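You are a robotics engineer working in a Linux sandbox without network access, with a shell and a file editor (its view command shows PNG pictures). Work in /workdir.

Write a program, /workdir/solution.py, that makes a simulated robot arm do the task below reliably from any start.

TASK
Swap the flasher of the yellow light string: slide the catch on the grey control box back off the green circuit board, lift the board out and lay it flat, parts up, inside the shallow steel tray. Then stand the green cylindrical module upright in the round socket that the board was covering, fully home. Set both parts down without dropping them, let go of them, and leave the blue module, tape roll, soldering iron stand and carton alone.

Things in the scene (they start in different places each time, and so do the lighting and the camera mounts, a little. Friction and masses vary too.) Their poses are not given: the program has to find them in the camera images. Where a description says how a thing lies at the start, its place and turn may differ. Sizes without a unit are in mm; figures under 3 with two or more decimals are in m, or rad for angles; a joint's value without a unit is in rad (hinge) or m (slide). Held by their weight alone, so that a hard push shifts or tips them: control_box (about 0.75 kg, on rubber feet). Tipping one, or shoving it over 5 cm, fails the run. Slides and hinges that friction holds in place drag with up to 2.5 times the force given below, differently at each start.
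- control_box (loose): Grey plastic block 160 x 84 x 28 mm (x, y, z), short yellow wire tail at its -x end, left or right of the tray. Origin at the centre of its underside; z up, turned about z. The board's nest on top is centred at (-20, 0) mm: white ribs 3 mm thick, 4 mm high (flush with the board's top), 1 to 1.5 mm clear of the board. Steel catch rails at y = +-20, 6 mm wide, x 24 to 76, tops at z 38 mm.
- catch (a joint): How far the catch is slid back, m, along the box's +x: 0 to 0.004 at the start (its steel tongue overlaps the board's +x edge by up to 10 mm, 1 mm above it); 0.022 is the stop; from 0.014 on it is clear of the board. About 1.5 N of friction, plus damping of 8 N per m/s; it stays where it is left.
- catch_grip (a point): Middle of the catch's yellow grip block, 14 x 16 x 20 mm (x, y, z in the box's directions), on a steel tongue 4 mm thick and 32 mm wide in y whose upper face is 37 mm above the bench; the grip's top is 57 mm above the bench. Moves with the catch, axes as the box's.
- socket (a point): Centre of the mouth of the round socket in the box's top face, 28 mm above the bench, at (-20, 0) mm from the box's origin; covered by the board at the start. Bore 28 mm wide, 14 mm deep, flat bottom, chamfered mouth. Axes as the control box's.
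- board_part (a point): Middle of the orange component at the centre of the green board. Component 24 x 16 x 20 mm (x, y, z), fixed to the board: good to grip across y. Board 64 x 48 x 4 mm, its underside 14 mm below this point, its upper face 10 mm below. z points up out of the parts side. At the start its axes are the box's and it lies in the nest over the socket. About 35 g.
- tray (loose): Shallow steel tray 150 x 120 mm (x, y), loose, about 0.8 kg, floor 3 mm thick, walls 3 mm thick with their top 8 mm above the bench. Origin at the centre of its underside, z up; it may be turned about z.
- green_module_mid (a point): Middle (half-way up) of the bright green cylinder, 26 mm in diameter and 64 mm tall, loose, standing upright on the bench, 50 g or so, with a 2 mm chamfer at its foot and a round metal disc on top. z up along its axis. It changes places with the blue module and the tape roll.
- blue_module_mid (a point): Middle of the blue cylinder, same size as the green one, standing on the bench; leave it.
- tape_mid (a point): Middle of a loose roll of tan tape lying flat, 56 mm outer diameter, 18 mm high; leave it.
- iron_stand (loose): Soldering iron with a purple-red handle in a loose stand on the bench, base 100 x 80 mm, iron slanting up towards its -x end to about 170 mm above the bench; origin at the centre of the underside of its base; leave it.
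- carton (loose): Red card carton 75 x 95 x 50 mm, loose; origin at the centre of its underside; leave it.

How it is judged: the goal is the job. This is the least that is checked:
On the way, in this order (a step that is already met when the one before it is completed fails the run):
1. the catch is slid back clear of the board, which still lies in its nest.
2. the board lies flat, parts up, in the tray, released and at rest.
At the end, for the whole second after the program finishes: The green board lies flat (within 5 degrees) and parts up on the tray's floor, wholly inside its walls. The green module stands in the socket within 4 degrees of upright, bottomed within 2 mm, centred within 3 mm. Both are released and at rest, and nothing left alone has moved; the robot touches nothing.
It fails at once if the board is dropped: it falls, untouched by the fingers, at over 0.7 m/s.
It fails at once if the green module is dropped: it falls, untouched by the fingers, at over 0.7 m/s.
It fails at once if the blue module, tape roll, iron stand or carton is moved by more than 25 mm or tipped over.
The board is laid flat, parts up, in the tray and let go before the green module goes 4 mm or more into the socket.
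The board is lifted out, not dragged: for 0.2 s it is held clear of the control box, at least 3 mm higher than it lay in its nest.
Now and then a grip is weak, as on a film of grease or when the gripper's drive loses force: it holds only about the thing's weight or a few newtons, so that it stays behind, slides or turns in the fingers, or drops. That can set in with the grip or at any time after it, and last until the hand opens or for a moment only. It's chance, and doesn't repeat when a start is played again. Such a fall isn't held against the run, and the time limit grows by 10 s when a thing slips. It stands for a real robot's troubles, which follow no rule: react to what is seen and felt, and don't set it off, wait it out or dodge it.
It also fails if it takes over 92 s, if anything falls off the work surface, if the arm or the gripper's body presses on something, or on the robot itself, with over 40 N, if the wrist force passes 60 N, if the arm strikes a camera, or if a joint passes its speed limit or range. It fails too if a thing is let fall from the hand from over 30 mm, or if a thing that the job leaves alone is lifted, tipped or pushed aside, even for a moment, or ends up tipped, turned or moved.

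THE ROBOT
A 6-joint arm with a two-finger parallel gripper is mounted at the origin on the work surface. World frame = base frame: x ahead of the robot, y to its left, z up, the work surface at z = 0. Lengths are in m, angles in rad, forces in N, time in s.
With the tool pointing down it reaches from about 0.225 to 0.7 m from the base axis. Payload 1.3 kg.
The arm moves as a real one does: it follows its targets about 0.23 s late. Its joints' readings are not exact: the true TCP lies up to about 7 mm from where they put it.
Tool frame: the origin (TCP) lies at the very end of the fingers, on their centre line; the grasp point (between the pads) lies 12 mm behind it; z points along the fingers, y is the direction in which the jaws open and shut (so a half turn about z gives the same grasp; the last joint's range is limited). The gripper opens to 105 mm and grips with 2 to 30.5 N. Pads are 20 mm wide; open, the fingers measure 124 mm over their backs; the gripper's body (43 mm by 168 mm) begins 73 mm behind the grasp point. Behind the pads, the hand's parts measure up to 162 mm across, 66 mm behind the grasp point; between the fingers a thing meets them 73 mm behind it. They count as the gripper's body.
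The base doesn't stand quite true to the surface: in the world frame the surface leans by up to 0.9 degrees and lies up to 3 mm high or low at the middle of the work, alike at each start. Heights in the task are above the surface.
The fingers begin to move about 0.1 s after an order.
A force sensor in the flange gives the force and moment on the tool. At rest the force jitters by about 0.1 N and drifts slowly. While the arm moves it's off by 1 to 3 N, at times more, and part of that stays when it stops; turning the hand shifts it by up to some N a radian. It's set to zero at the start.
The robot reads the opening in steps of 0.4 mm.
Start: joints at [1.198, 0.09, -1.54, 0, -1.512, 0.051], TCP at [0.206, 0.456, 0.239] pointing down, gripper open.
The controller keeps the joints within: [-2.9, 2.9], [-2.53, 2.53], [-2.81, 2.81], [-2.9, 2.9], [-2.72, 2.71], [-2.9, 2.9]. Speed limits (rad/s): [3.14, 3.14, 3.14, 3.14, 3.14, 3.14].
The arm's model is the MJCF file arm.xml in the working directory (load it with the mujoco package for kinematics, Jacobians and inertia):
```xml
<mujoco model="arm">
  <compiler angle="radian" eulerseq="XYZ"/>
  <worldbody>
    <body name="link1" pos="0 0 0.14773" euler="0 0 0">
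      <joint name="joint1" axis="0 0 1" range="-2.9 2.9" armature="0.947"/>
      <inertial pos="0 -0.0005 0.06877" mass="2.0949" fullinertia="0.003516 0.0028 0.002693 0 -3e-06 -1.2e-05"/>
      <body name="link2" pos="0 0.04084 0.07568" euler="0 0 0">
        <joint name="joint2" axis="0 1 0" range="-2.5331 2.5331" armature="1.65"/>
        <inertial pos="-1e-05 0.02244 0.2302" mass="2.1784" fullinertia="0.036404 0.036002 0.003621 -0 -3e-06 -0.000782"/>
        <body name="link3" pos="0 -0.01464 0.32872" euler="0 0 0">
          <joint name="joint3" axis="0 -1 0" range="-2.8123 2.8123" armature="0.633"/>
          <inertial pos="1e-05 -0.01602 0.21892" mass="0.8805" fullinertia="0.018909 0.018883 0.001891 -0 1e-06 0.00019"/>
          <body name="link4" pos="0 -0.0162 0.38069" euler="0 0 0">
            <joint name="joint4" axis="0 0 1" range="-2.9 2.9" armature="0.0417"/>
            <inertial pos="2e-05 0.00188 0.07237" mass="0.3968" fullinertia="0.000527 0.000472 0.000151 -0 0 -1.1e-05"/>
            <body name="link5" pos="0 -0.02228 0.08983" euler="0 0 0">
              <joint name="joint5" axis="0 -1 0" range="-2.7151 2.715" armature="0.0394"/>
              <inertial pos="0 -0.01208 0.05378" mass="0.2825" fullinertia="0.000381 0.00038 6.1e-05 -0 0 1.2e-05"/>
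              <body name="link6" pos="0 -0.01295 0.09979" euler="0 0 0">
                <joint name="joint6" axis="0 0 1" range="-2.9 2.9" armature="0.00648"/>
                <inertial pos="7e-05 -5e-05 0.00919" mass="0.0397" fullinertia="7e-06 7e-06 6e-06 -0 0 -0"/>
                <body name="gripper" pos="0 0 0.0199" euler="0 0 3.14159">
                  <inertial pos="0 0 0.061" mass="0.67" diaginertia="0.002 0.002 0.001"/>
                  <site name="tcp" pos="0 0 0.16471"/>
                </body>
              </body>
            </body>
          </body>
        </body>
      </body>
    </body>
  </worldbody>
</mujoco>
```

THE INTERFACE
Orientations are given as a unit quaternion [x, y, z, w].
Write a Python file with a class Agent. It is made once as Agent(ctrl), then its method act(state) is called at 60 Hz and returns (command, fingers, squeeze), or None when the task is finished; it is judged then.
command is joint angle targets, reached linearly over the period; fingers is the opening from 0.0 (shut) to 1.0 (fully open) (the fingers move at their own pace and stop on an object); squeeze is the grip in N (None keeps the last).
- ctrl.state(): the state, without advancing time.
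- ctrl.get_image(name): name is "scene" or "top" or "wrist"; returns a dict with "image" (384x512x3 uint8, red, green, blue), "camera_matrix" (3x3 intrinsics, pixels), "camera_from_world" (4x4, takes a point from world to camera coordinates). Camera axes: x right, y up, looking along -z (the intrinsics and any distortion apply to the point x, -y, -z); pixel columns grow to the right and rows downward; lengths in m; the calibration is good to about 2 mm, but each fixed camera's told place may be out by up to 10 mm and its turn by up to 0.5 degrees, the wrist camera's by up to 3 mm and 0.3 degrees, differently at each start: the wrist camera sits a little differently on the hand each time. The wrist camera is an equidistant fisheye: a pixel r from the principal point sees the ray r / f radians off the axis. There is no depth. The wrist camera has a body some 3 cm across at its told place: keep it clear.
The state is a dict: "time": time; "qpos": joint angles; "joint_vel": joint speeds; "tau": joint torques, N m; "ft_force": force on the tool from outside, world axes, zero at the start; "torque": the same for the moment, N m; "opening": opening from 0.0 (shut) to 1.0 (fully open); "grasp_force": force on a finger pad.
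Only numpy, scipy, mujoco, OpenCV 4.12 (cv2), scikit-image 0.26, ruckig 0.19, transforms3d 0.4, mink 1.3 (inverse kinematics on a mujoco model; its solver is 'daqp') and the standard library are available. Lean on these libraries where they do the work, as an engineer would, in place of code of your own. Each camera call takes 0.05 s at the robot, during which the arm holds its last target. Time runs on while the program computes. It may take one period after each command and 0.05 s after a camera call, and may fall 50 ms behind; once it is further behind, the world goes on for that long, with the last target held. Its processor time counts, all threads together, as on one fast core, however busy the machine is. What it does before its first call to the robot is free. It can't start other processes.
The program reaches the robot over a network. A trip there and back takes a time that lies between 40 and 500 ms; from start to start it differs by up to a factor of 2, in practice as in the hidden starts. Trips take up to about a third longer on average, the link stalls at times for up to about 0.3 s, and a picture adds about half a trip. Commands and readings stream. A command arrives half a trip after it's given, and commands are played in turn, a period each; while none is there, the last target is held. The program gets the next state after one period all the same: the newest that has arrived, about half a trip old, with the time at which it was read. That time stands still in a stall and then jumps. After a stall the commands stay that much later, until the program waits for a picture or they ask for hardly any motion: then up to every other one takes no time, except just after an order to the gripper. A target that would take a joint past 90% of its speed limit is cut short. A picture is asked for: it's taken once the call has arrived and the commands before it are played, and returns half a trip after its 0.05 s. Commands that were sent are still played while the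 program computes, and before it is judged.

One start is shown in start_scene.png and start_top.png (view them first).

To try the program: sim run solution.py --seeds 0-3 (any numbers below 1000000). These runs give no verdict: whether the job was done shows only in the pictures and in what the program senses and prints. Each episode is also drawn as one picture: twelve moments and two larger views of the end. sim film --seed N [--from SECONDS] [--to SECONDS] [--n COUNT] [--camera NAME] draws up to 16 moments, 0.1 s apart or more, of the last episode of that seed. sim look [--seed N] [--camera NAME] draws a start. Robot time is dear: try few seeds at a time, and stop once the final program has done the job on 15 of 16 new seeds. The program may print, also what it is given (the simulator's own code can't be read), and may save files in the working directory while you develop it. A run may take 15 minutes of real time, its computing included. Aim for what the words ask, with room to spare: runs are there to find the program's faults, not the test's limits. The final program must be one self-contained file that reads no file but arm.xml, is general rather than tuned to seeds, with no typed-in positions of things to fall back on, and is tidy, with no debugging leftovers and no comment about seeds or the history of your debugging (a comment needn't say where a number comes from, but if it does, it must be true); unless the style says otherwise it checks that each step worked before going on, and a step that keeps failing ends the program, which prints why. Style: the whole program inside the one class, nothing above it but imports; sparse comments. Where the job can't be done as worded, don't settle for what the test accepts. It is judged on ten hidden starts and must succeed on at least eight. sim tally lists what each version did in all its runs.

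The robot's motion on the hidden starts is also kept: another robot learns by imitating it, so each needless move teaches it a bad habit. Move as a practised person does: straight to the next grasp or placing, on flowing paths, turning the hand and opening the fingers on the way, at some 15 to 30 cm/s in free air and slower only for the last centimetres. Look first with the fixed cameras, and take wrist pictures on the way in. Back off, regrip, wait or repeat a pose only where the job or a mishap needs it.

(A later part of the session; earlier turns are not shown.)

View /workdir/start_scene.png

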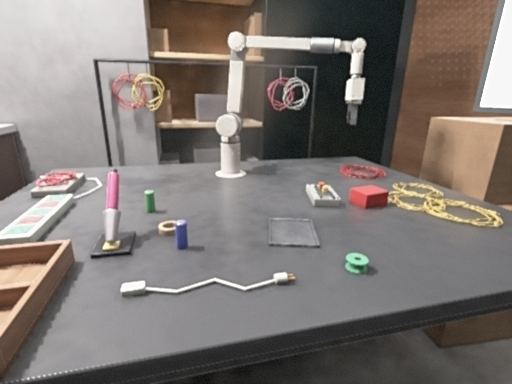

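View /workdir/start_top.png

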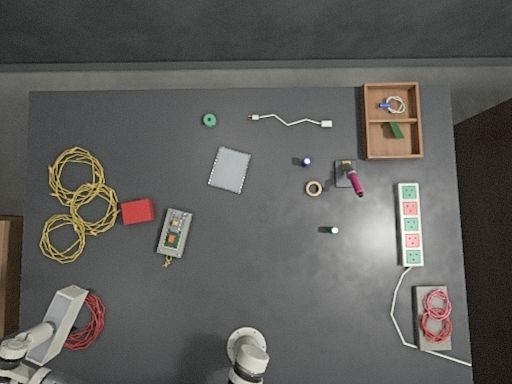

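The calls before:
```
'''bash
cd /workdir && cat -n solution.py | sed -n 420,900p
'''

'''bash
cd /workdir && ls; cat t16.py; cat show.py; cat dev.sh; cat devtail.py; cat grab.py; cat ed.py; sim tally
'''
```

```text
   420	        yield from self.wait(0.3)
   421	        unloaded = np.median(self.forces)
   422	        self.move(pose + [0, 0, 0.003, 0, 0, 0], speed)
   423	        creeping = False
   424	        while not creeping or self.strokes or self.hand[2] > self.goal[2] + 0.001:
   425	            if not creeping and self.time_left() < 0.05:
   426	                self.move(pose - [0, 0, beyond, 0, 0, 0], 0.009)
   427	                creeping = True
   428	            yield from self.tick()
   429	            if min(self.forces[-2:]) > unloaded + (2.5 if self.hand[2] < pose[2] + 0.004 else 4.5):
   430	                self.halt()
   431	                self.goal[2] = self.hand[2]
   432	                break
   433	        return self.hand[2] - pose[2]
   434	
   435	    def step_back(self):
   436	        """After a slip: open the hand and rise to where the camera sees the bench below."""
   437	        self.halt()
   438	        yield from self.release(max(0.052, self.opening() + 0.01))
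   439	        yield from self.rise(self.box[2] + 0.13, 0.3)
   440	        self.move(self.over(self.goal[:3], self.goal[3]))
   441	        yield from self.arrive(0.01)
   442	
   443	    # ---- Motion: straight jerk-limited strokes, which add up where they overlap
   444	
   445	    def move(self, pose, speed=0.28):
   446	        step = pose - self.goal
   447	        length = max(np.linalg.norm(step[:3]), 0.2 * np.linalg.norm(step[3:]), 1e-5)
   448	        limits, profile = ruckig.InputParameter(1), ruckig.Trajectory(1)
   449	        limits.target_position = [1.0]
   450	        limits.max_velocity, limits.max_acceleration, limits.max_jerk = [speed / length], [0.9 / length], [6 / length]
   451	        ruckig.Ruckig(1).calculate(limits, profile)
   452	        self.strokes.append((step, profile, 0.0))
   453	        self.goal = np.array(pose)
   454	
   455	    def halt(self):
   456	        self.strokes, self.goal = [], self.target.copy()
   457	
   458	    def time_left(self):
   459	        return max((profile.duration - t for _, profile, t in self.strokes), default=0.0)
   460	
   461	    def tick(self):
   462	        yield
   463	        if self.held_width and self.opening() < self.held_width - 0.005:
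   464	            raise self.Slip
   465	
   466	    def wait(self, early=0.0):
   467	        while self.time_left() > early:
   468	            yield from self.tick()
   469	
   470	    def arrive(self, within):
   471	        yield from self.wait()
   472	        for _ in range(40):
   473	            if np.linalg.norm(self.hand[:3] - self.goal[:3]) < within:
   474	                break
   475	            yield from self.tick()
   476	
   477	    def solve(self, arm, pose):
   478	        turn = mink.SO3.from_matrix(self.turn(pose) @ self.FLIP)
   479	        self.task.set_target(mink.SE3.from_rotation_and_translation(turn, pose[:3]))
   480	        for _ in range(2):
   481	            arm.integrate_inplace(mink.solve_ik(arm, [self.task], 1.0, 'daqp', 1e-5, limits=self.limits), 1.0)
   482	        return np.linalg.norm(self.task.compute_error(arm))
   483	
   484	    # ---- Poses
   485	
   486	    @staticmethod
   487	    def turn(pose):
   488	        return Rotation.from_euler('ZYX', pose[3:]).as_matrix()
   489	
   490	    @staticmethod
   491	    def pose(point, turn):
   492	        return np.r_[point, Rotation.from_matrix(turn).as_euler('ZYX')]
   493	
   494	    def at(self, pose, local):
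   495	        return pose[:3] + np.asarray(local) @ self.turn(pose).T
   496	
   497	    def compose(self, pose, local):
   498	        return self.pose(self.at(pose, local[:3]), self.turn(pose) @ self.turn(local))
   499	
   500	    def relative(self, pose, base):
   501	        return self.pose((pose[:3] - base[:3]) @ self.turn(base), self.turn(base).T @ self.turn(pose))
   502	
   503	    def tilt(self, pose):
   504	        return np.arccos(np.clip(self.turn(pose)[2, 2], -1, 1))
   505	
   506	    # ---- Finding things with the top camera
   507	
   508	    def find_box(self, top):
   509	        greens = self.blobs(top, 'green', 0.04, 3, 30)
   510	        yellows = [b.mean(0) for b in self.blobs(top, 'yellow', 0.055, 1, 9, 12)]
   511	        fits = []
   512	        for part in (b.mean(0) for b in self.blobs(top, 'orange', 0.05, 1, 9, 16)):
   513	            if any(np.linalg.norm(g.mean(0) - part) < 0.03 for g in greens):
   514	                for way in ((y - part)[:2] for y in yellows if 0.04 < np.linalg.norm(y - part) < 0.075):
   515	                    guess = np.r_[part[:2] + 0.02 * way / np.hypot(*way), 0, np.arctan2(way[1], way[0]), 0, 0]
   516	                    fits.append((yield from self.fit(top, self.box_outline, guess, self.ON_BENCH)))
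   517	        self.require(fits, 'the control box is not in view')
   518	        self.box = max(fits, key=lambda f: f[1])[0]
   519	
   520	    def find_tray(self, top):
   521	        """The colourless rectangle of the tray's size whose four sides show best."""
   522	        cell = 0.004
   523	        bench = np.mgrid[0.2:0.85:cell, -0.55:0.55:cell].transpose(1, 2, 0)
   524	        pixels = self.project(top, np.dstack([bench, np.full(bench.shape[:2], 0.005)]))
   525	        slope = np.dstack(np.gradient(self.sample(top['rgb'] @ np.float32(self.LUMA), pixels)))
   526	        free = cv2.blur(np.float32(self.sample(top['chroma'], pixels) > 12), (25, 25)) < 0.03
   527	        free &= (np.linalg.norm(bench, axis=2) < 0.8) & (np.linalg.norm(bench - self.box[:2], axis=2) > 0.09)
   528	        best, guess = 2.0, None
   529	        for yaw in np.radians(np.arange(0, 180, 5)):
   530	            yield
   531	            x, y = np.array([[np.cos(yaw), np.sin(yaw)], [-np.sin(yaw), np.cos(yaw)]])
   532	            sides = []
   533	            for out, along, far, long in ((x, y, 0.074, 0.052), (y, x, 0.059, 0.067)):
   534	                edge = np.minimum(abs(slope @ out), 12) - np.minimum(abs(slope @ along), 12)
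   535	                kernel = np.zeros((41, 41), np.float32)
   536	                cv2.line(kernel, *(np.rint(20 + s * long / cell * along[::-1]).astype(int) for s in (-1, 1)), 1)
   537	                edge = cv2.filter2D(np.float32(edge), -1, kernel / kernel.sum())
   538	                sides += [np.roll(edge, np.rint(s * far / cell * out).astype(int), (0, 1)) for s in (-1, 1)]
   539	            score = (np.min(sides, 0) + np.mean(sides, 0)) * free
   540	            if score.max() > best:
   541	                best, guess = score.max(), np.r_[bench.reshape(-1, 2)[score.argmax()], 0, yaw, 0, 0]
   542	        self.require(guess is not None, 'the tray is not in view')
   543	        self.tray, _ = yield from self.fit(top, self.tray_outline, guess, self.ON_BENCH)
   544	
   545	    def find_others(self, top):
   546	        """The green module, and the upper surfaces of the things to keep clear of."""
   547	        greens = [b for b in self.blobs(top, 'green', 0.04, 2, 18) if np.linalg.norm(b.mean(0) - self.box[:3]) > 0.08]
   548	        self.require(greens, 'the green module is not in view')
   549	        green = min(greens, key=lambda b: abs(np.median(self.sample(top['hue'], self.project(top, b))) - 148))
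   550	        self.module = np.r_[green.mean(0)[:2], 0.032, 0, 0, 0]
   551	        yield
   552	        self.obstacles = [b[::4] for b in self.blobs(top, 'red', 0.05, 50, 150, 20) + self.blobs(top, 'tan', 0.018, 10, 35)]
   553	        yield
   554	        ring = self.ring(np.zeros(3), 0.015, self.LUMA)[::4, :3]
   555	        for blue in self.blobs(top, 'blue', 0.04, 2, 20):
   556	            self.obstacles.append(np.vstack([blue.mean(0) + ring + [0, 0, z] for z in (-0.02, 0, 0.024)]))
   557	        yield
   558	        brass = [b.mean(0) for b in self.blobs(top, 'yellow', 0.115, 1, 14)]
   559	        for handle in self.blobs(top, 'pink', 0.115, 8, 50, 16):
   560	            # The iron's handle rises from 83 to 148 mm, away from the brass at the foot of the stand.
   561	            centre, (sizes, axes) = handle.mean(0), np.linalg.eigh(np.cov(handle.T))
   562	            half = axes[:, 2] * np.sqrt(3 * sizes[2])
   563	            downs = [d for d in (half, -half) if any(np.linalg.norm(b - centre - 2 * d) < 0.04 for b in brass)]
   564	            for down in downs or (half, -half):
   565	                low, high = (self.unproject(top, self.project(top, centre + d), z) for d, z in ((down, 0.083), (-down, 0.148)))
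   566	                self.obstacles.append(np.vstack([low + t * (high - low) + ring for t in np.linspace(-1.1, 1.5, 14)]))
   567	
   568	    def shift_survey(self, shift):
   569	        self.obstacles = [points + shift for points in self.obstacles]
   570	        self.tray[:3] += shift
   571	        self.module[:3] += shift
   572	
   573	    # ---- Finding things with the wrist camera
   574	
   575	    def sight(self, name, model, expected, search, pic, good):
   576	        """Fit a thing that stands level near its last known place, with a new picture if the fit is poor."""
   577	        for needed in good * np.array([1, 0.85, 0.7]):
   578	            pic = pic or self.look()
   579	            pic['solids'] += self.load
   580	            first, share = yield from self.fit(pic, model, expected * [1, 1, 1, 1, 0, 0], self.LEVEL, search)
   581	            fits, ray = [(first, share)], first[:3] - pic['eye']
   582	            for farther in (0.025, -0.025) if share < 0.9 else ():
   583	                fits.append((yield from self.fit(pic, model, np.r_[first[:3] + farther * ray, first[3], 0, 0], self.LEVEL, 4)))
   584	            pose, share = max(fits, key=lambda f: f[1])
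   585	            if share > needed:
   586	                return pose
   587	            pic, search = None, search + 6
   588	        raise self.Failure(f'the {name} is not where it was')
   589	
   590	    def sight_box(self, search, pic=None):
   591	        self.box = yield from self.sight('control box', self.box_edges, self.box, search, pic, 0.72)
   592	
   593	    def find_catch(self, pic):
   594	        """How far the catch is slid back."""
   595	        slides = np.arange(0, 0.0231, 0.0005)
   596	        edges, _, normals = self.trace(pic, self.catch_edges, self.compose(self.box, [0.011, 0, 0, 0, 0, 0]))
   597	        self.require(len(edges) > 3, 'the catch is not in view')
   598	        points = self.at(self.box, edges[:, None, :3] + np.outer(slides, [1, 0, 0]))
   599	        strength = self.contrast(pic, edges, self.project(pic, points), normals, 1.2)
   600	        seen = self.in_view(pic, points.reshape(-1, 3)).reshape(strength.shape)
   601	        scores = ndimage.gaussian_filter1d((np.clip(strength, -20, 50) * seen).sum(0), 1.5)
   602	        yield
   603	        return slides[scores.argmax()]
   604	
   605	    def calibrate(self, pic):
   606	        """The jaws centre the catch's grip, which shows how far aside the camera really sits."""
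   607	        sideways = self.turn(pic['hand'])[:, 1]
   608	        aside = (self.at(self.box, self.CATCH_GRIP + [0.02, 0, 0]) - pic['hand'][:3]) @ sideways
   609	        if abs(aside) < 0.005:
   610	            self.camera_shift -= aside
   611	            self.box[:3] -= aside * sideways
   612	            pic['eye'] -= aside * sideways
   613	
   614	    def find_held(self, pic, model, held, half):
   615	        """The pose of the load in the hand, allowing for its having slid or turned."""
   616	        fits = []
   617	        for slide, turn in [(0, 0)] + [(s, t) for t in (0, -0.25, 0.25, -0.5, 0.5) for s in (0.005, -0.006, 0.012, 0.02)]:
   618	            guess = self.compose(self.compose(pic['hand'], [0, 0, -slide, 0, turn, 0]), held)
   619	            fits.append((yield from self.fit(pic, model, guess, self.IN_HAND, 4)))
   620	            if fits[-1][1] > 0.7:
   621	                break
   622	        pose, share = max(fits, key=lambda f: f[1])
   623	        yield from self.tick()
   624	        if share > 0.5:
   625	            seen = self.relative(pose, pic['hand'])
   626	            held = np.r_[seen[:3], 0, seen[4] if abs(seen[4] - held[4]) > 0.08 else held[4], 0]
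   627	        self.load = [(held[:3], abs(self.turn(held)) @ half)]
   628	        return held
   629	
   630	    def find_board(self, expected):
   631	        return (yield from self.find('board', self.board_edges, (expected, self.LOOSE, 10), self.board_guesses))
   632	
   633	    def find_module(self, expected):
   634	        spread = self.LYING if self.tilt(expected) > 0.5 else self.STANDING
   635	        return (yield from self.find('green module', self.module_edges, (expected, spread, 30), self.module_guesses))
   636	
   637	    def sight_fallen(self, module):
   638	        """Follow a fallen module until it lies still. Returns its centre and its axis, from foot to disc."""
   639	        for _ in range(10):
   640	            axis, self.gap = self.turn(module)[:, 2], 0.07
   641	            views = [self.over(module[:3] + 0.05 * a + [0, 0, 0.1], np.arctan2(a[1], a[0])) + [0, 0, 0, 0, pitch, 0]
   642	                     for pitch in (0.35, 0.1) for a in (axis, -axis)]
   643	            self.move((yield from self.best_pose(views)))
   644	            yield from self.arrive(0.001)
   645	            before, module = module, (yield from self.find_module(module))
   646	            axis = self.turn(module)[:, 2]
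   647	            if np.hypot(*(module - before)[:2]) < 0.004:
   648	                axis *= np.sign(axis @ (self.pic['eye'] - module[:3]))
   649	                return module[:3], axis if self.shows_disc(module[:3] + 0.032 * axis) else -axis
   650	        raise self.Failure('the green module does not come to rest')
   651	
   652	    def shows_disc(self, point):
   653	        colour = self.sample(self.pic['rgb'], self.project(self.pic, [point]))[0]
   654	        return colour @ self.GREEN < 0.055 * colour.sum()
   655	
   656	    def find(self, name, model, expected, guesses):
   657	        """Fit a part where it is expected, else wherever its colours show, else from higher up."""
   658	        for attempt in range(3):
   659	            if attempt:
   660	                self.gap = 0.07
   661	                yield from self.rise(self.box[2] + 0.1 + 0.05 * attempt)
   662	                yield from self.arrive(0.003)
   663	            pic = self.look()
   664	            fits = [(yield from self.fit(pic, model, *expected))]
   665	            if fits[0][1] < 0.7:
   666	                for guess in guesses(pic):
   667	                    fits.append((yield from self.fit(pic, model, *guess)))
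   668	            pose, share = max(fits, key=lambda f: f[1])
   669	            if share > 0.62:
   670	                return pose
   671	        raise self.Failure(f'the {name} is lost, or lies so that it cannot be taken')
   672	
   673	    def board_guesses(self, pic):
   674	        for floor in self.box[2] + np.array([0.002, 0.03]):
   675	            greens = self.blobs(pic, 'green', floor + 0.004, 6, 45)
   676	            for part in (b.mean(0) for b in self.blobs(pic, 'orange', floor + 0.018, 1.5, 14, 20)):
   677	                for green in (g for g in greens if np.linalg.norm(g.mean(0) - part) < 0.035):
   678	                    _, (a, b), angle = cv2.minAreaRect(np.float32(green[:, :2]))
   679	                    yaw = np.radians(angle + (0 if a > b else 90))
   680	                    for pitch, roll in ((0, 0), (0.3, 0), (-0.3, 0), (0, 0.3), (0, -0.3)):
   681	                        guess = np.r_[part[:2], floor + 0.025 * abs(pitch + roll), yaw, pitch, roll]
   682	                        yield guess, self.LOOSE, 12
   683	
   684	    def module_guesses(self, pic):
   685	        for floor in self.box[2] + np.array([0, 0.03]):
   686	            for green in self.blobs(pic, 'green', floor + 0.02, 3, 35, 12):
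   687	                centre, way = green.mean(0), np.linalg.eigh(np.cov(green.T))[1][:, 2]
   688	                if np.hypot(*(centre - self.board[:3])[:2]) > 0.025:
   689	                    yield np.r_[centre[:2], floor + 0.032, 0, 0, 0], self.STANDING, 20
   690	                    for yaw in np.arctan2(way[1], way[0]) + np.array([0, np.pi]):
   691	                        yield np.r_[centre[:2], floor + 0.013, yaw, np.pi / 2, 0], self.LYING, 12
   692	
   693	    # ---- Pictures
   694	
   695	    def look(self, name='wrist'):
   696	        pic = self.pic = self.ctrl.get_image(name)
   697	        camera = np.linalg.inv(pic['camera_from_world'])
   698	        pic.update(fisheye=name == 'wrist', eye=camera[:3, 3], view=self.FLIP @ camera[:3, :3].T,
   699	                   rgb=np.float32(pic['image']), solids=[])
   700	        lab = cv2.cvtColor(pic['rgb'] / 255, cv2.COLOR_RGB2LAB)
   701	        pic['chroma'], pic['hue'] = cv2.cartToPolar(lab[..., 1], lab[..., 2], angleInDegrees=True)
   702	        if pic['fisheye']:
   703	            pic['hand'] = self.hand_for(self.pose(camera[:3, 3], camera[:3, :3]), self.mount)
   704	            pic['eye'] += self.camera_shift * self.turn(pic['hand'])[:, 1]
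   705	            solids = self.hand_solids(self.opening())
   706	            pic['solids'] = solids[1:2] + solids[3:]
   707	        return pic
   708	
   709	    @staticmethod
   710	    def project(pic, points):
   711	        p = (np.asarray(points) - pic['eye']) @ pic['view'].T
   712	        r = np.hypot(p[..., :1], p[..., 1:2]) + 1e-9
   713	        scale = np.arctan2(r, p[..., 2:]) / r if pic['fisheye'] else 1 / p[..., 2:]
   714	        return p[..., :2] * scale * np.diag(pic['camera_matrix'])[:2] + pic['camera_matrix'][:2, 2]
   715	
   716	    @staticmethod
   717	    def unproject(pic, pixels, height):
   718	        p = (np.asarray(pixels) - pic['camera_matrix'][:2, 2]) / np.diag(pic['camera_matrix'])[:2]
   719	        r = np.linalg.norm(p, axis=-1, keepdims=True) + 1e-9
   720	        ray = np.concatenate([p, r / np.tan(r) if pic['fisheye'] else np.ones_like(r)], -1) @ pic['view']
   721	        return pic['eye'] + ray * (height - pic['eye'][2]) / ray[..., 2:]
   722	
   723	    @staticmethod
   724	    def sample(image, pixels):
   725	        grid = np.float32(pixels).reshape(len(pixels), -1, 2)
   726	        values = cv2.remap(image, grid, None, cv2.INTER_LINEAR, borderMode=cv2.BORDER_REPLICATE)
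   727	        return values.reshape(np.shape(pixels)[:-1] + image.shape[2:])
   728	
   729	    def blobs(self, pic, colour, height, smallest, largest, chroma=9):
   730	        """Patches of a colour within reach, as points on a level plane. Sizes are areas in cm2."""
   731	        low, high = self.HUES[colour]
   732	        labels, _ = ndimage.label((pic['chroma'] > chroma) & ((pic['hue'] - low) % 360 < high - low))
   733	        found = []
   734	        for rows, cols in ndimage.value_indices(labels, ignore_value=0).values():
   735	            if len(rows) > 5:
   736	                pixels = np.c_[cols, rows]
   737	                o, u, v = self.unproject(pic, pixels.mean(0) + [[0, 0], [1, 0], [0, 1]], height)
   738	                area = len(rows) * np.linalg.norm(np.cross(u - o, v - o)) * 1e4
   739	                if smallest < area < largest and o[0] > 0.15 and 0.2 < np.hypot(*o[:2]) < 0.8:
   740	                    found.append(self.unproject(pic, pixels, height))
   741	        return found
   742	
   743	    # ---- Edge models. A row: point, tangent, outward direction, colour weights, 1 if stronger inside.
   744	
   745	    @staticmethod
   746	    def line(a, b, outward, colour, signed=1, fewest=2):
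   747	        n = max(fewest, int(np.linalg.norm(b - a) / 0.003))
   748	        return np.c_[np.linspace(a, b, n + 2)[1:-1], np.tile(np.r_[b - a, outward, colour, signed], (n, 1))]
   749	
   750	    def frame(self, centre, half_x, half_y, colour, side=1, signed=1):
   751	        x, y = np.diag([half_x, half_y, 0])[:2]
   752	        return np.vstack([self.line(centre + out - along, centre + out + along, side * out, colour, signed)
   753	                          for out, along in ((x, y), (-x, y), (y, x), (-y, x))])
   754	
   755	    def block(self, eye, centre, half, colour, signed=1):
   756	        """A cuboid's top edges and the feet of its visible sides, except where the two would run together."""
   757	        lines, (x, y, up) = [], np.diag(half)
   758	        for out, along in ((x, y), (-x, y), (y, x), (-y, x)):
   759	            top, foot = centre + out + up, centre + out - up
   760	            view = (eye - top) / np.linalg.norm(eye - top)
   761	            side = 2 * half[2] * (view @ out) / np.linalg.norm(out) / np.linalg.norm(eye - top)
   762	            if not 0.002 < side < 0.014:
   763	                lines.append(self.line(top - along, top + along, out, colour, signed))
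   764	            if side >= 0.014:
   765	                lines.append(self.line(foot - along, foot + along, out - up, colour, signed))
   766	        return np.vstack(lines)
   767	
   768	    @staticmethod
   769	    def ring(centre, radius, colour, lean=0):
   770	        t = np.linspace(0, 2 * np.pi, 36, endpoint=False)
   771	        radial = np.c_[np.cos(t), np.sin(t), 0 * t]
   772	        return np.c_[centre + radius * radial, np.cross([0, 0, 1], radial), radial + [0, 0, lean],
   773	                     np.tile(np.r_[colour, 1], (len(t), 1))]
   774	
   775	    def box_outline(self, eye):
   776	        return np.vstack([self.frame([0, 0, 0.028], 0.08, 0.042, self.LUMA),
   777	                          self.frame([-0.02, 0, 0.032], 0.033, 0.025, self.LUMA, -1)])
   778	
   779	    def tray_outline(self, eye):
   780	        return self.frame([0, 0, 0.008], 0.075, 0.06, self.LUMA, signed=0)
   781	
   782	    def box_edges(self, eye):
   783	        parts = [self.block(eye, [0, 0, 0.014], [0.08, 0.042, 0.014], self.LUMA, 0)]
   784	        for side in (-1, 1):
   785	            for centre, half in (([-0.02, side * 0.0268, 0.03], [0.033, 0.0015, 0.002]),
   786	                                 ([-0.02 + side * 0.0348, 0, 0.03], [0.0015, 0.025, 0.002])):
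   787	                rib = self.block(eye, centre, half, self.LUMA)
   788	                parts.append(rib[np.linalg.norm(rib[:, 3:6], axis=1) > 0.01])
   789	        return np.vstack(parts)
   790	
   791	    def catch_edges(self, eye):
   792	        """The edges that run across the slide: the grip's top and the two ends of the tongue."""
   793	        edges = ((0.029, 0.007, 0.057, -1, self.YELLOW, 1), (0.043, 0.007, 0.057, 1, self.YELLOW, 1),
   794	                 (0.002, 0.015, 0.037, -1, self.LUMA, 0), (0.052, 0.015, 0.037, 1, self.LUMA, 0))
   795	        return np.vstack([self.line(np.array([x, -y, z]), np.array([x, y, z]), [out, 0, 0], colour, signed, 10)
   796	                          for x, y, z, out, colour, signed in edges])
   797	
   798	    def board_edges(self, eye):
   799	        return np.vstack([self.block(eye, [0, 0, 0.014], [0.012, 0.008, 0.01], self.ORANGE),
   800	                          self.frame([0, 0, 0.004], 0.032, 0.024, self.GREEN)])
   801	
   802	    def tray_edges(self, eye):
   803	        return np.vstack([self.frame([0, 0, 0.008], 0.075, 0.06, self.LUMA),
   804	                          self.frame([0, 0, 0.008], 0.072, 0.057, self.LUMA, -1)])
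   805	
   806	    def module_edges(self, eye):
   807	        radius, parts = 0.0127, []
   808	        for z, up in ((0.032, 1), (-0.030, -1)):
   809	            rim = self.ring([0, 0, z], radius, self.GREEN, up)
   810	            to_eye = eye - rim[:, :3]
   811	            parts.append(rim[(np.sum(to_eye[:, :2] * rim[:, :2], 1) > 0) != (up * to_eye[:, 2] > 0)])
   812	        spread = np.arccos(min(1, radius / np.hypot(*eye[:2])))
   813	        for t in np.arctan2(eye[1], eye[0]) + np.array([spread, -spread]):
   814	            out = radius * np.array([np.cos(t), np.sin(t), 0])
   815	            parts.append(self.line(out - [0, 0, 0.03], out + [0, 0, 0.032], out, self.GREEN))
   816	        if eye[2] > 0.05:
   817	            parts.append(self.ring([0, 0, 0.0325], 0.0095, np.negative(self.GREEN)))
   818	        return np.vstack(parts)
   819	
   820	    def seated_edges(self, eye):
   821	        edges = self.module_edges(eye)
   822	        return edges[edges[:, 2] > -0.015]
   823	
   824	    # ---- Fitting a model to a picture
   825	
   826	    def trace(self, pic, model, pose):
   827	        """The model's edge points that are in view, with their pixels and image normals."""
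   828	        turn = self.turn(pose)
   829	        edges = model((pic['eye'] - pose[:3]) @ turn)
   830	        edges = edges[self.in_view(pic, self.at(pose, edges[:, :3]))]
   831	        points = self.at(pose, edges[:, :3])
   832	        pixels = self.project(pic, points)
   833	        along, out = (self.project(pic, points + 1e-3 * edges[:, k:k + 3] @ turn.T) - pixels for k in (3, 6))
   834	        normals = along[:, ::-1] * [1, -1] / (np.linalg.norm(along, axis=1, keepdims=True) + 1e-12)
   835	        return edges, pixels, normals * np.sign(np.sum(normals * out, 1, keepdims=True))
   836	
   837	    def in_view(self, pic, points):
   838	        pixels = self.project(pic, points)
   839	        clear = np.all((pixels > 4) & (pixels < np.array(pic['hue'].shape[::-1]) - 5), 1)
   840	        if pic['solids']:
   841	            eye, ends = ((p - pic['hand'][:3]) @ self.turn(pic['hand']) for p in (pic['eye'], points))
   842	            for centre, half in pic['solids']:
   843	                t = np.array([(centre + s * (half + 0.002) - eye) / (ends - eye + 1e-12) for s in (-1, 1)])
   844	                clear &= t.min(0).max(1) > np.minimum(t.max(0).min(1), 1)
   845	        return clear
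   846	
   847	    def contrast(self, pic, edges, pixels, normals, step):
   848	        across = step * normals[:, None]
   849	        change = self.sample(pic['rgb'], pixels - across) - self.sample(pic['rgb'], pixels + across)
   850	        change = np.einsum('nkc,nc->nk', change, edges[:, 9:12])
   851	        return np.where(edges[:, 12:] > 0, change, abs(change))
   852	
   853	    def fit(self, pic, model, guess, spread, search=0):
   854	        """The model's pose, sought within `search` pixels, and the share of its edges that were found."""
   855	        pose, spread = np.array(guess, float), np.array(spread)
   856	        edges, pixels, normals = self.trace(pic, model, pose)
   857	        if search and len(edges) > 10:
   858	            shifts = np.mgrid[-search:search + 1:2, -search:search + 1:2].reshape(2, -1).T
   859	            score = self.contrast(pic, edges[::2], pixels[::2, None] + shifts, normals[::2], 1.5)
   860	            mid = self.at(pose, edges[:, :3].mean(0))
   861	            shift = shifts[np.clip(score, -10, 30).sum(0).argmax()]
   862	            pose[:3] += self.unproject(pic, self.project(pic, mid) + shift, mid[2]) - mid
   863	        prior = pose.copy()
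   864	        for reach in (6, 4, 2.5, 2):
   865	            if reach in (6, 2.5):
   866	                yield
   867	            edges, pixels, normals = self.trace(pic, model, pose)
   868	            if len(edges) < 10:
   869	                return pose, 0.0
   870	            offsets = np.arange(-reach, reach + 0.1, 0.25)
   871	            strength = self.contrast(pic, edges, pixels[:, None] + offsets[:, None] * normals[:, None], normals, 1.0)
   872	            peaks = (strength == ndimage.maximum_filter1d(strength, 5, axis=1)) & (abs(offsets) < reach)
   873	            strength = strength * peaks * (1 - 0.6 * (offsets / reach) ** 2)
   874	            weight = np.clip((strength.max(1) - 4) / 12, 0, 1)
   875	            found = pixels + offsets[strength.argmax(1), None] * normals
   876	
   877	            def gaps(x):
   878	                return np.sum((self.project(pic, self.at(x, edges[:, :3])) - found) * normals, 1)
   879	
   880	            def misfit(x):
   881	                return np.r_[weight * np.arctan(gaps(x) * 3 / reach) * reach / 3, (x - prior) / spread]
   882	
   883	            pose = least_squares(misfit, pose, x_scale=spread, max_nfev=4).x
   884	        whole = len(model((pic['eye'] - pose[:3]) @ self.turn(pose)))
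   885	        return pose, np.sum((weight > 0.2) & (abs(gaps(pose)) < 1.2)) / max(len(edges), 0.3 * whole)
```

```text
a.png
arm.xml
b.png
data
dev.py
dev.sh
devtail.py
ed.py
ex1.py
grab.py
injb.py
injm.py
logs
m0.png
m1.png
mont.py
off.py
old
p1.py
p2.py
p3.py
p4.py
p5.py
p6.py
p7.py
p8.py
p9.py
pics
refit.py
show.py
solution.py
start_scene.png
start_top.png
t1.py
t10.py
t11.py
t12.py
t13.py
t14.py
t15.py
t16.py
t2.py
t3.py
t4.py
t5.py
t6.py
t7.py
t8.py
t9.py
tr.py
vis.py
from show import *
D=[pickle.load(open(f,'rb')) for f in sorted(glob.glob('data/g_*.pkl'))]
class C:
    def get_image(s,n): return dict(d[n])
A.ctrl=C();ims=[]
for d in D:
    top=A.look('top');run(A.find_box(top));run(A.find_tray(top));run(A.find_others(top))
    A.gap=.052;A.goal=A.target=A.over(A.tray[:3]+[0,0,.1],A.box[3]);A.commanded.update(d['st']['qpos'])
    for v in np.linspace([.205,.455,.237,1.15,0,0],A.goal,30):A.solve(A.commanded,v)
    g=run(A.module_grasp(A.module));c,h=np.array(A.hand_solids(.052)).transpose(1,0,2)
    room=[np.linalg.norm(np.maximum(abs(((p-g[:3])@A.turn(g))[:,None]-c)-h,0),axis=2).min() for p in A.obstacles]
    print([len(o) for o in A.obstacles],A.module[:2],'turn %.2f'%(g[3]-A.goal[3]),(np.array(room)*1000).round())
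    im=cv2.resize(top['image'],None,fx=2,fy=2)
    for o in A.obstacles:
        for p in A.project(top,o)[::2]: cv2.circle(im,(p*2).astype(int),0,(0,255,255),-1)
    cv2.polylines(im,[(A.project(top,A.at(g,[[x,y,.02] for x,y in((.022,.084),(.097,.02),(.022,-.084),(-.022,-.084),(-.022,.084))]))*2).astype(int)],True,(255,255,0))
    ims.append(im[250:520,540:800])
cv2.imwrite('m0.png',grid(ims,6))
from off import *
import sys
from solution import Agent
A=Agent(None)
def load(i,d='logs'):
    L,P,F=pickle.load(open(sorted(glob.glob(d+'/r_*'))[i] if i<100 else glob.glob('*/r_%d.pkl'%i)[0],'rb'))
    for p in P:
        p['rgb']=np.float32(p['image']);lab=cv2.cvtColor(p['rgb']/255,cv2.COLOR_RGB2LAB)
        p['chroma'],p['hue']=cv2.cartToPolar(lab[...,1],lab[...,2],angleInDegrees=True)
    return L,P,F
if __name__=='__main__':
    L,P,F=load(int(sys.argv[1]));ims=[]
    sel=[int(x) for x in sys.argv[2].split(',')] if len(sys.argv)>2 else range(1,len(P))
    for k in sel:
        p=P[k];best={}
        for f in F:
            if f[0]==k and (f[1] not in best or f[6]>best[f[1]][6]): best[f[1]]=f
        for f in best.values(): print(k,'%.1f'%p['t'],f[1],f[5],'%.2f'%f[6],'n',sum(g[0]==k and g[1]==f[1] for g in F))
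        im=draw(A,p,[(getattr(A,f[1]),f[5]) for f in best.values()],2)
        im=im[60:720,280:880].copy() if len(sel)>4 else im
        cv2.putText(im,'%d t=%.1f'%(k,p['t']),(5,25),0,.8,(255,255,0),2);ims.append(im)
    cv2.imwrite('m0.png',grid(ims,3 if len(sel)>4 else 2))
cd /workdir; mkdir -p old; mv logs/r_* old/ 2>/dev/null; cat solution.py devtail.py $2 > dev.py; sim run dev.py --seeds $1


import pickle, time, traceback
Base = Agent
class Agent(Base):
    def __init__(s, ctrl):
        super().__init__(ctrl); s.L=[]; s.P=[]; s.F=[]; s.E=[]
        np.set_printoptions(precision=4,suppress=True,linewidth=200)
    def where(s):
        g=s.script;n=[]
        while g is not None and getattr(g,'gi_frame',None): n.append(g.gi_code.co_name); g=g.gi_yieldfrom
        return '/'.join(n[1:])
    def act(s, st):
        t=time.process_time()
        try: r=super().act(st)
        except Exception: traceback.print_exc(); print(traceback.format_exc()); r=None
        if s.held_width and not s.firm() and s.L[-1]['st']['grasp_force']>7: print('%.1f FORCE LOSS'%st['time'],s.where())
        s.L.append(dict(st=st,hand=s.hand,target=s.target,gap=s.gap,w=s.where(),cpu=time.process_time()-t))
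        if r is None: n=int(time.time()*1000)%10**6; print('log',n); pickle.dump((s.L,s.P,s.F),open('logs/r_%d.pkl'%n,'wb'))
        return r
    def look(s,name='wrist'):
        p=super().look(name); p['k']=len(s.P); p['t']=s.state['time']; s.P.append({k:(v.copy() if k in ('eye','solids') else v) for k,v in p.items() if k not in('rgb','hue','chroma')}); return p
    def fit(s,pic,model,guess,spread,search=0):
        r=yield from super().fit(pic,model,guess,spread,search)
        s.F.append((pic['k'],model.__name__,np.array(guess),spread,search,r[0].copy(),r[1],pic['eye'].copy())); return r
    def set_down(s,*a):
        r=yield from super().set_down(*a); print('%.1f set_down short %.1f mm'%(s.state['time'],r*1000)); return r
    def find_held(s,*a):
        r=yield from super().find_held(*a); print('%.1f held'%s.state['time'],r,'share %.2f'%s.F[-1][6]); return r
    def find_catch(s,pic):
        r=yield from super().find_catch(pic); print('%.1f catch %.1f'%(s.state['time'],r*1000),'box share %.2f'%s.F[-1][6],'shift %.4f'%s.camera_shift); return r
    def is_home(s,m):
        r=yield from super().is_home(m); print('home',r,m,s.relative(s.F[-1][5],s.box)-s.SEAT,'%.2f'%s.F[-1][6]); return r
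    def sight_fallen(s,m):
        r=yield from super().sight_fallen(m); print('fallen',r); return r
    def sight(s,name,*a):
        k=len(s.F); r=yield from super().sight(name,*a); print('%.1f'%s.state['time'],name,r[:4],[round(float(f[6]),2) for f in s.F[k:]]); return r
import pickle,time,os,numpy as np
class Agent:
    def __init__(s,ctrl):
        s.c=ctrl
    def act(s,st):
        d={'st':st}
        for n in ('top','scene','wrist'):
            d[n]=s.c.get_image(n); print(n,s.c.state()['time'])
        k=len(os.listdir('data'))
        pickle.dump(d,open('data/g_%d.pkl'%int(time.time()*1000),'wb'))
        np.set_printoptions(precision=4,suppress=True)
        return None
class Ed:
    def __init__(s,f='solution.py'): s.f=f;s.s=open(f).read()
    def rep(s,a,b):
        assert s.s.count(a)>=1,a
        s.s=s.s.replace(a,b)
    def between(s,a,b,new):
        i=s.s.index(a);j=s.s.index(b,i);s.s=s.s[:i]+new+s.s[j:]
    def save(s): open(s.f,'w').write(s.s)
version 1, grab.py: 2 runs, on seeds 0-1; peak wrist force 0 N, highest fall 0 mm, largest shift of a thing to be left alone 0 mm
version 2, grab.py: 22 runs, on seeds 2-23; peak wrist force 0 N, highest fall 0 mm, largest shift of a thing to be left alone 0 mm
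version 3, ex1.py: 1 runs, on seeds 3; peak wrist force 24 N, highest fall 0 mm, largest shift of a thing to be left alone 0 mm
version 4, dev.py: 1 runs, on seeds 3; peak wrist force 8 N, highest fall 0 mm, largest shift of a thing to be left alone 0 mm
version 5, dev.py: 3 runs, on seeds 0-2; peak wrist force 10 N, highest fall 0 mm, largest shift of a thing to be left alone 0 mm
version 6, dev.py: 8 runs, on seeds 4-11; peak wrist force 10 N, highest fall 0 mm, largest shift of a thing to be left alone 0 mm
version 7, dev.py: 3 runs, on seeds 12-14; peak wrist force 19 N, highest fall 70 mm, largest shift of a thing to be left alone 0 mm
version 8, dev.py: 4 runs, on seeds 12,14-16; peak wrist force 14 N, highest fall 69 mm, largest shift of a thing to be left alone 5 mm
version 9, dev.py: 3 runs, on seeds 15-17; peak wrist force 13 N, highest fall 0 mm, largest shift of a thing to be left alone 0 mm
version 10, dev.py: 4 runs, on seeds 16,18-20; peak wrist force 15 N, highest fall 58 mm, largest shift of a thing to be left alone 6 mm
version 11, dev.py: 4 runs, on seeds 21-24; peak wrist force 13 N, highest fall 20 mm, largest shift of a thing to be left alone 0 mm
version 12, dev.py: 12 runs, on seeds 25-36; peak wrist force 25 N, highest fall 2 mm, largest shift of a thing to be left alone 62 mm
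The program as it stands hasn't run.
```

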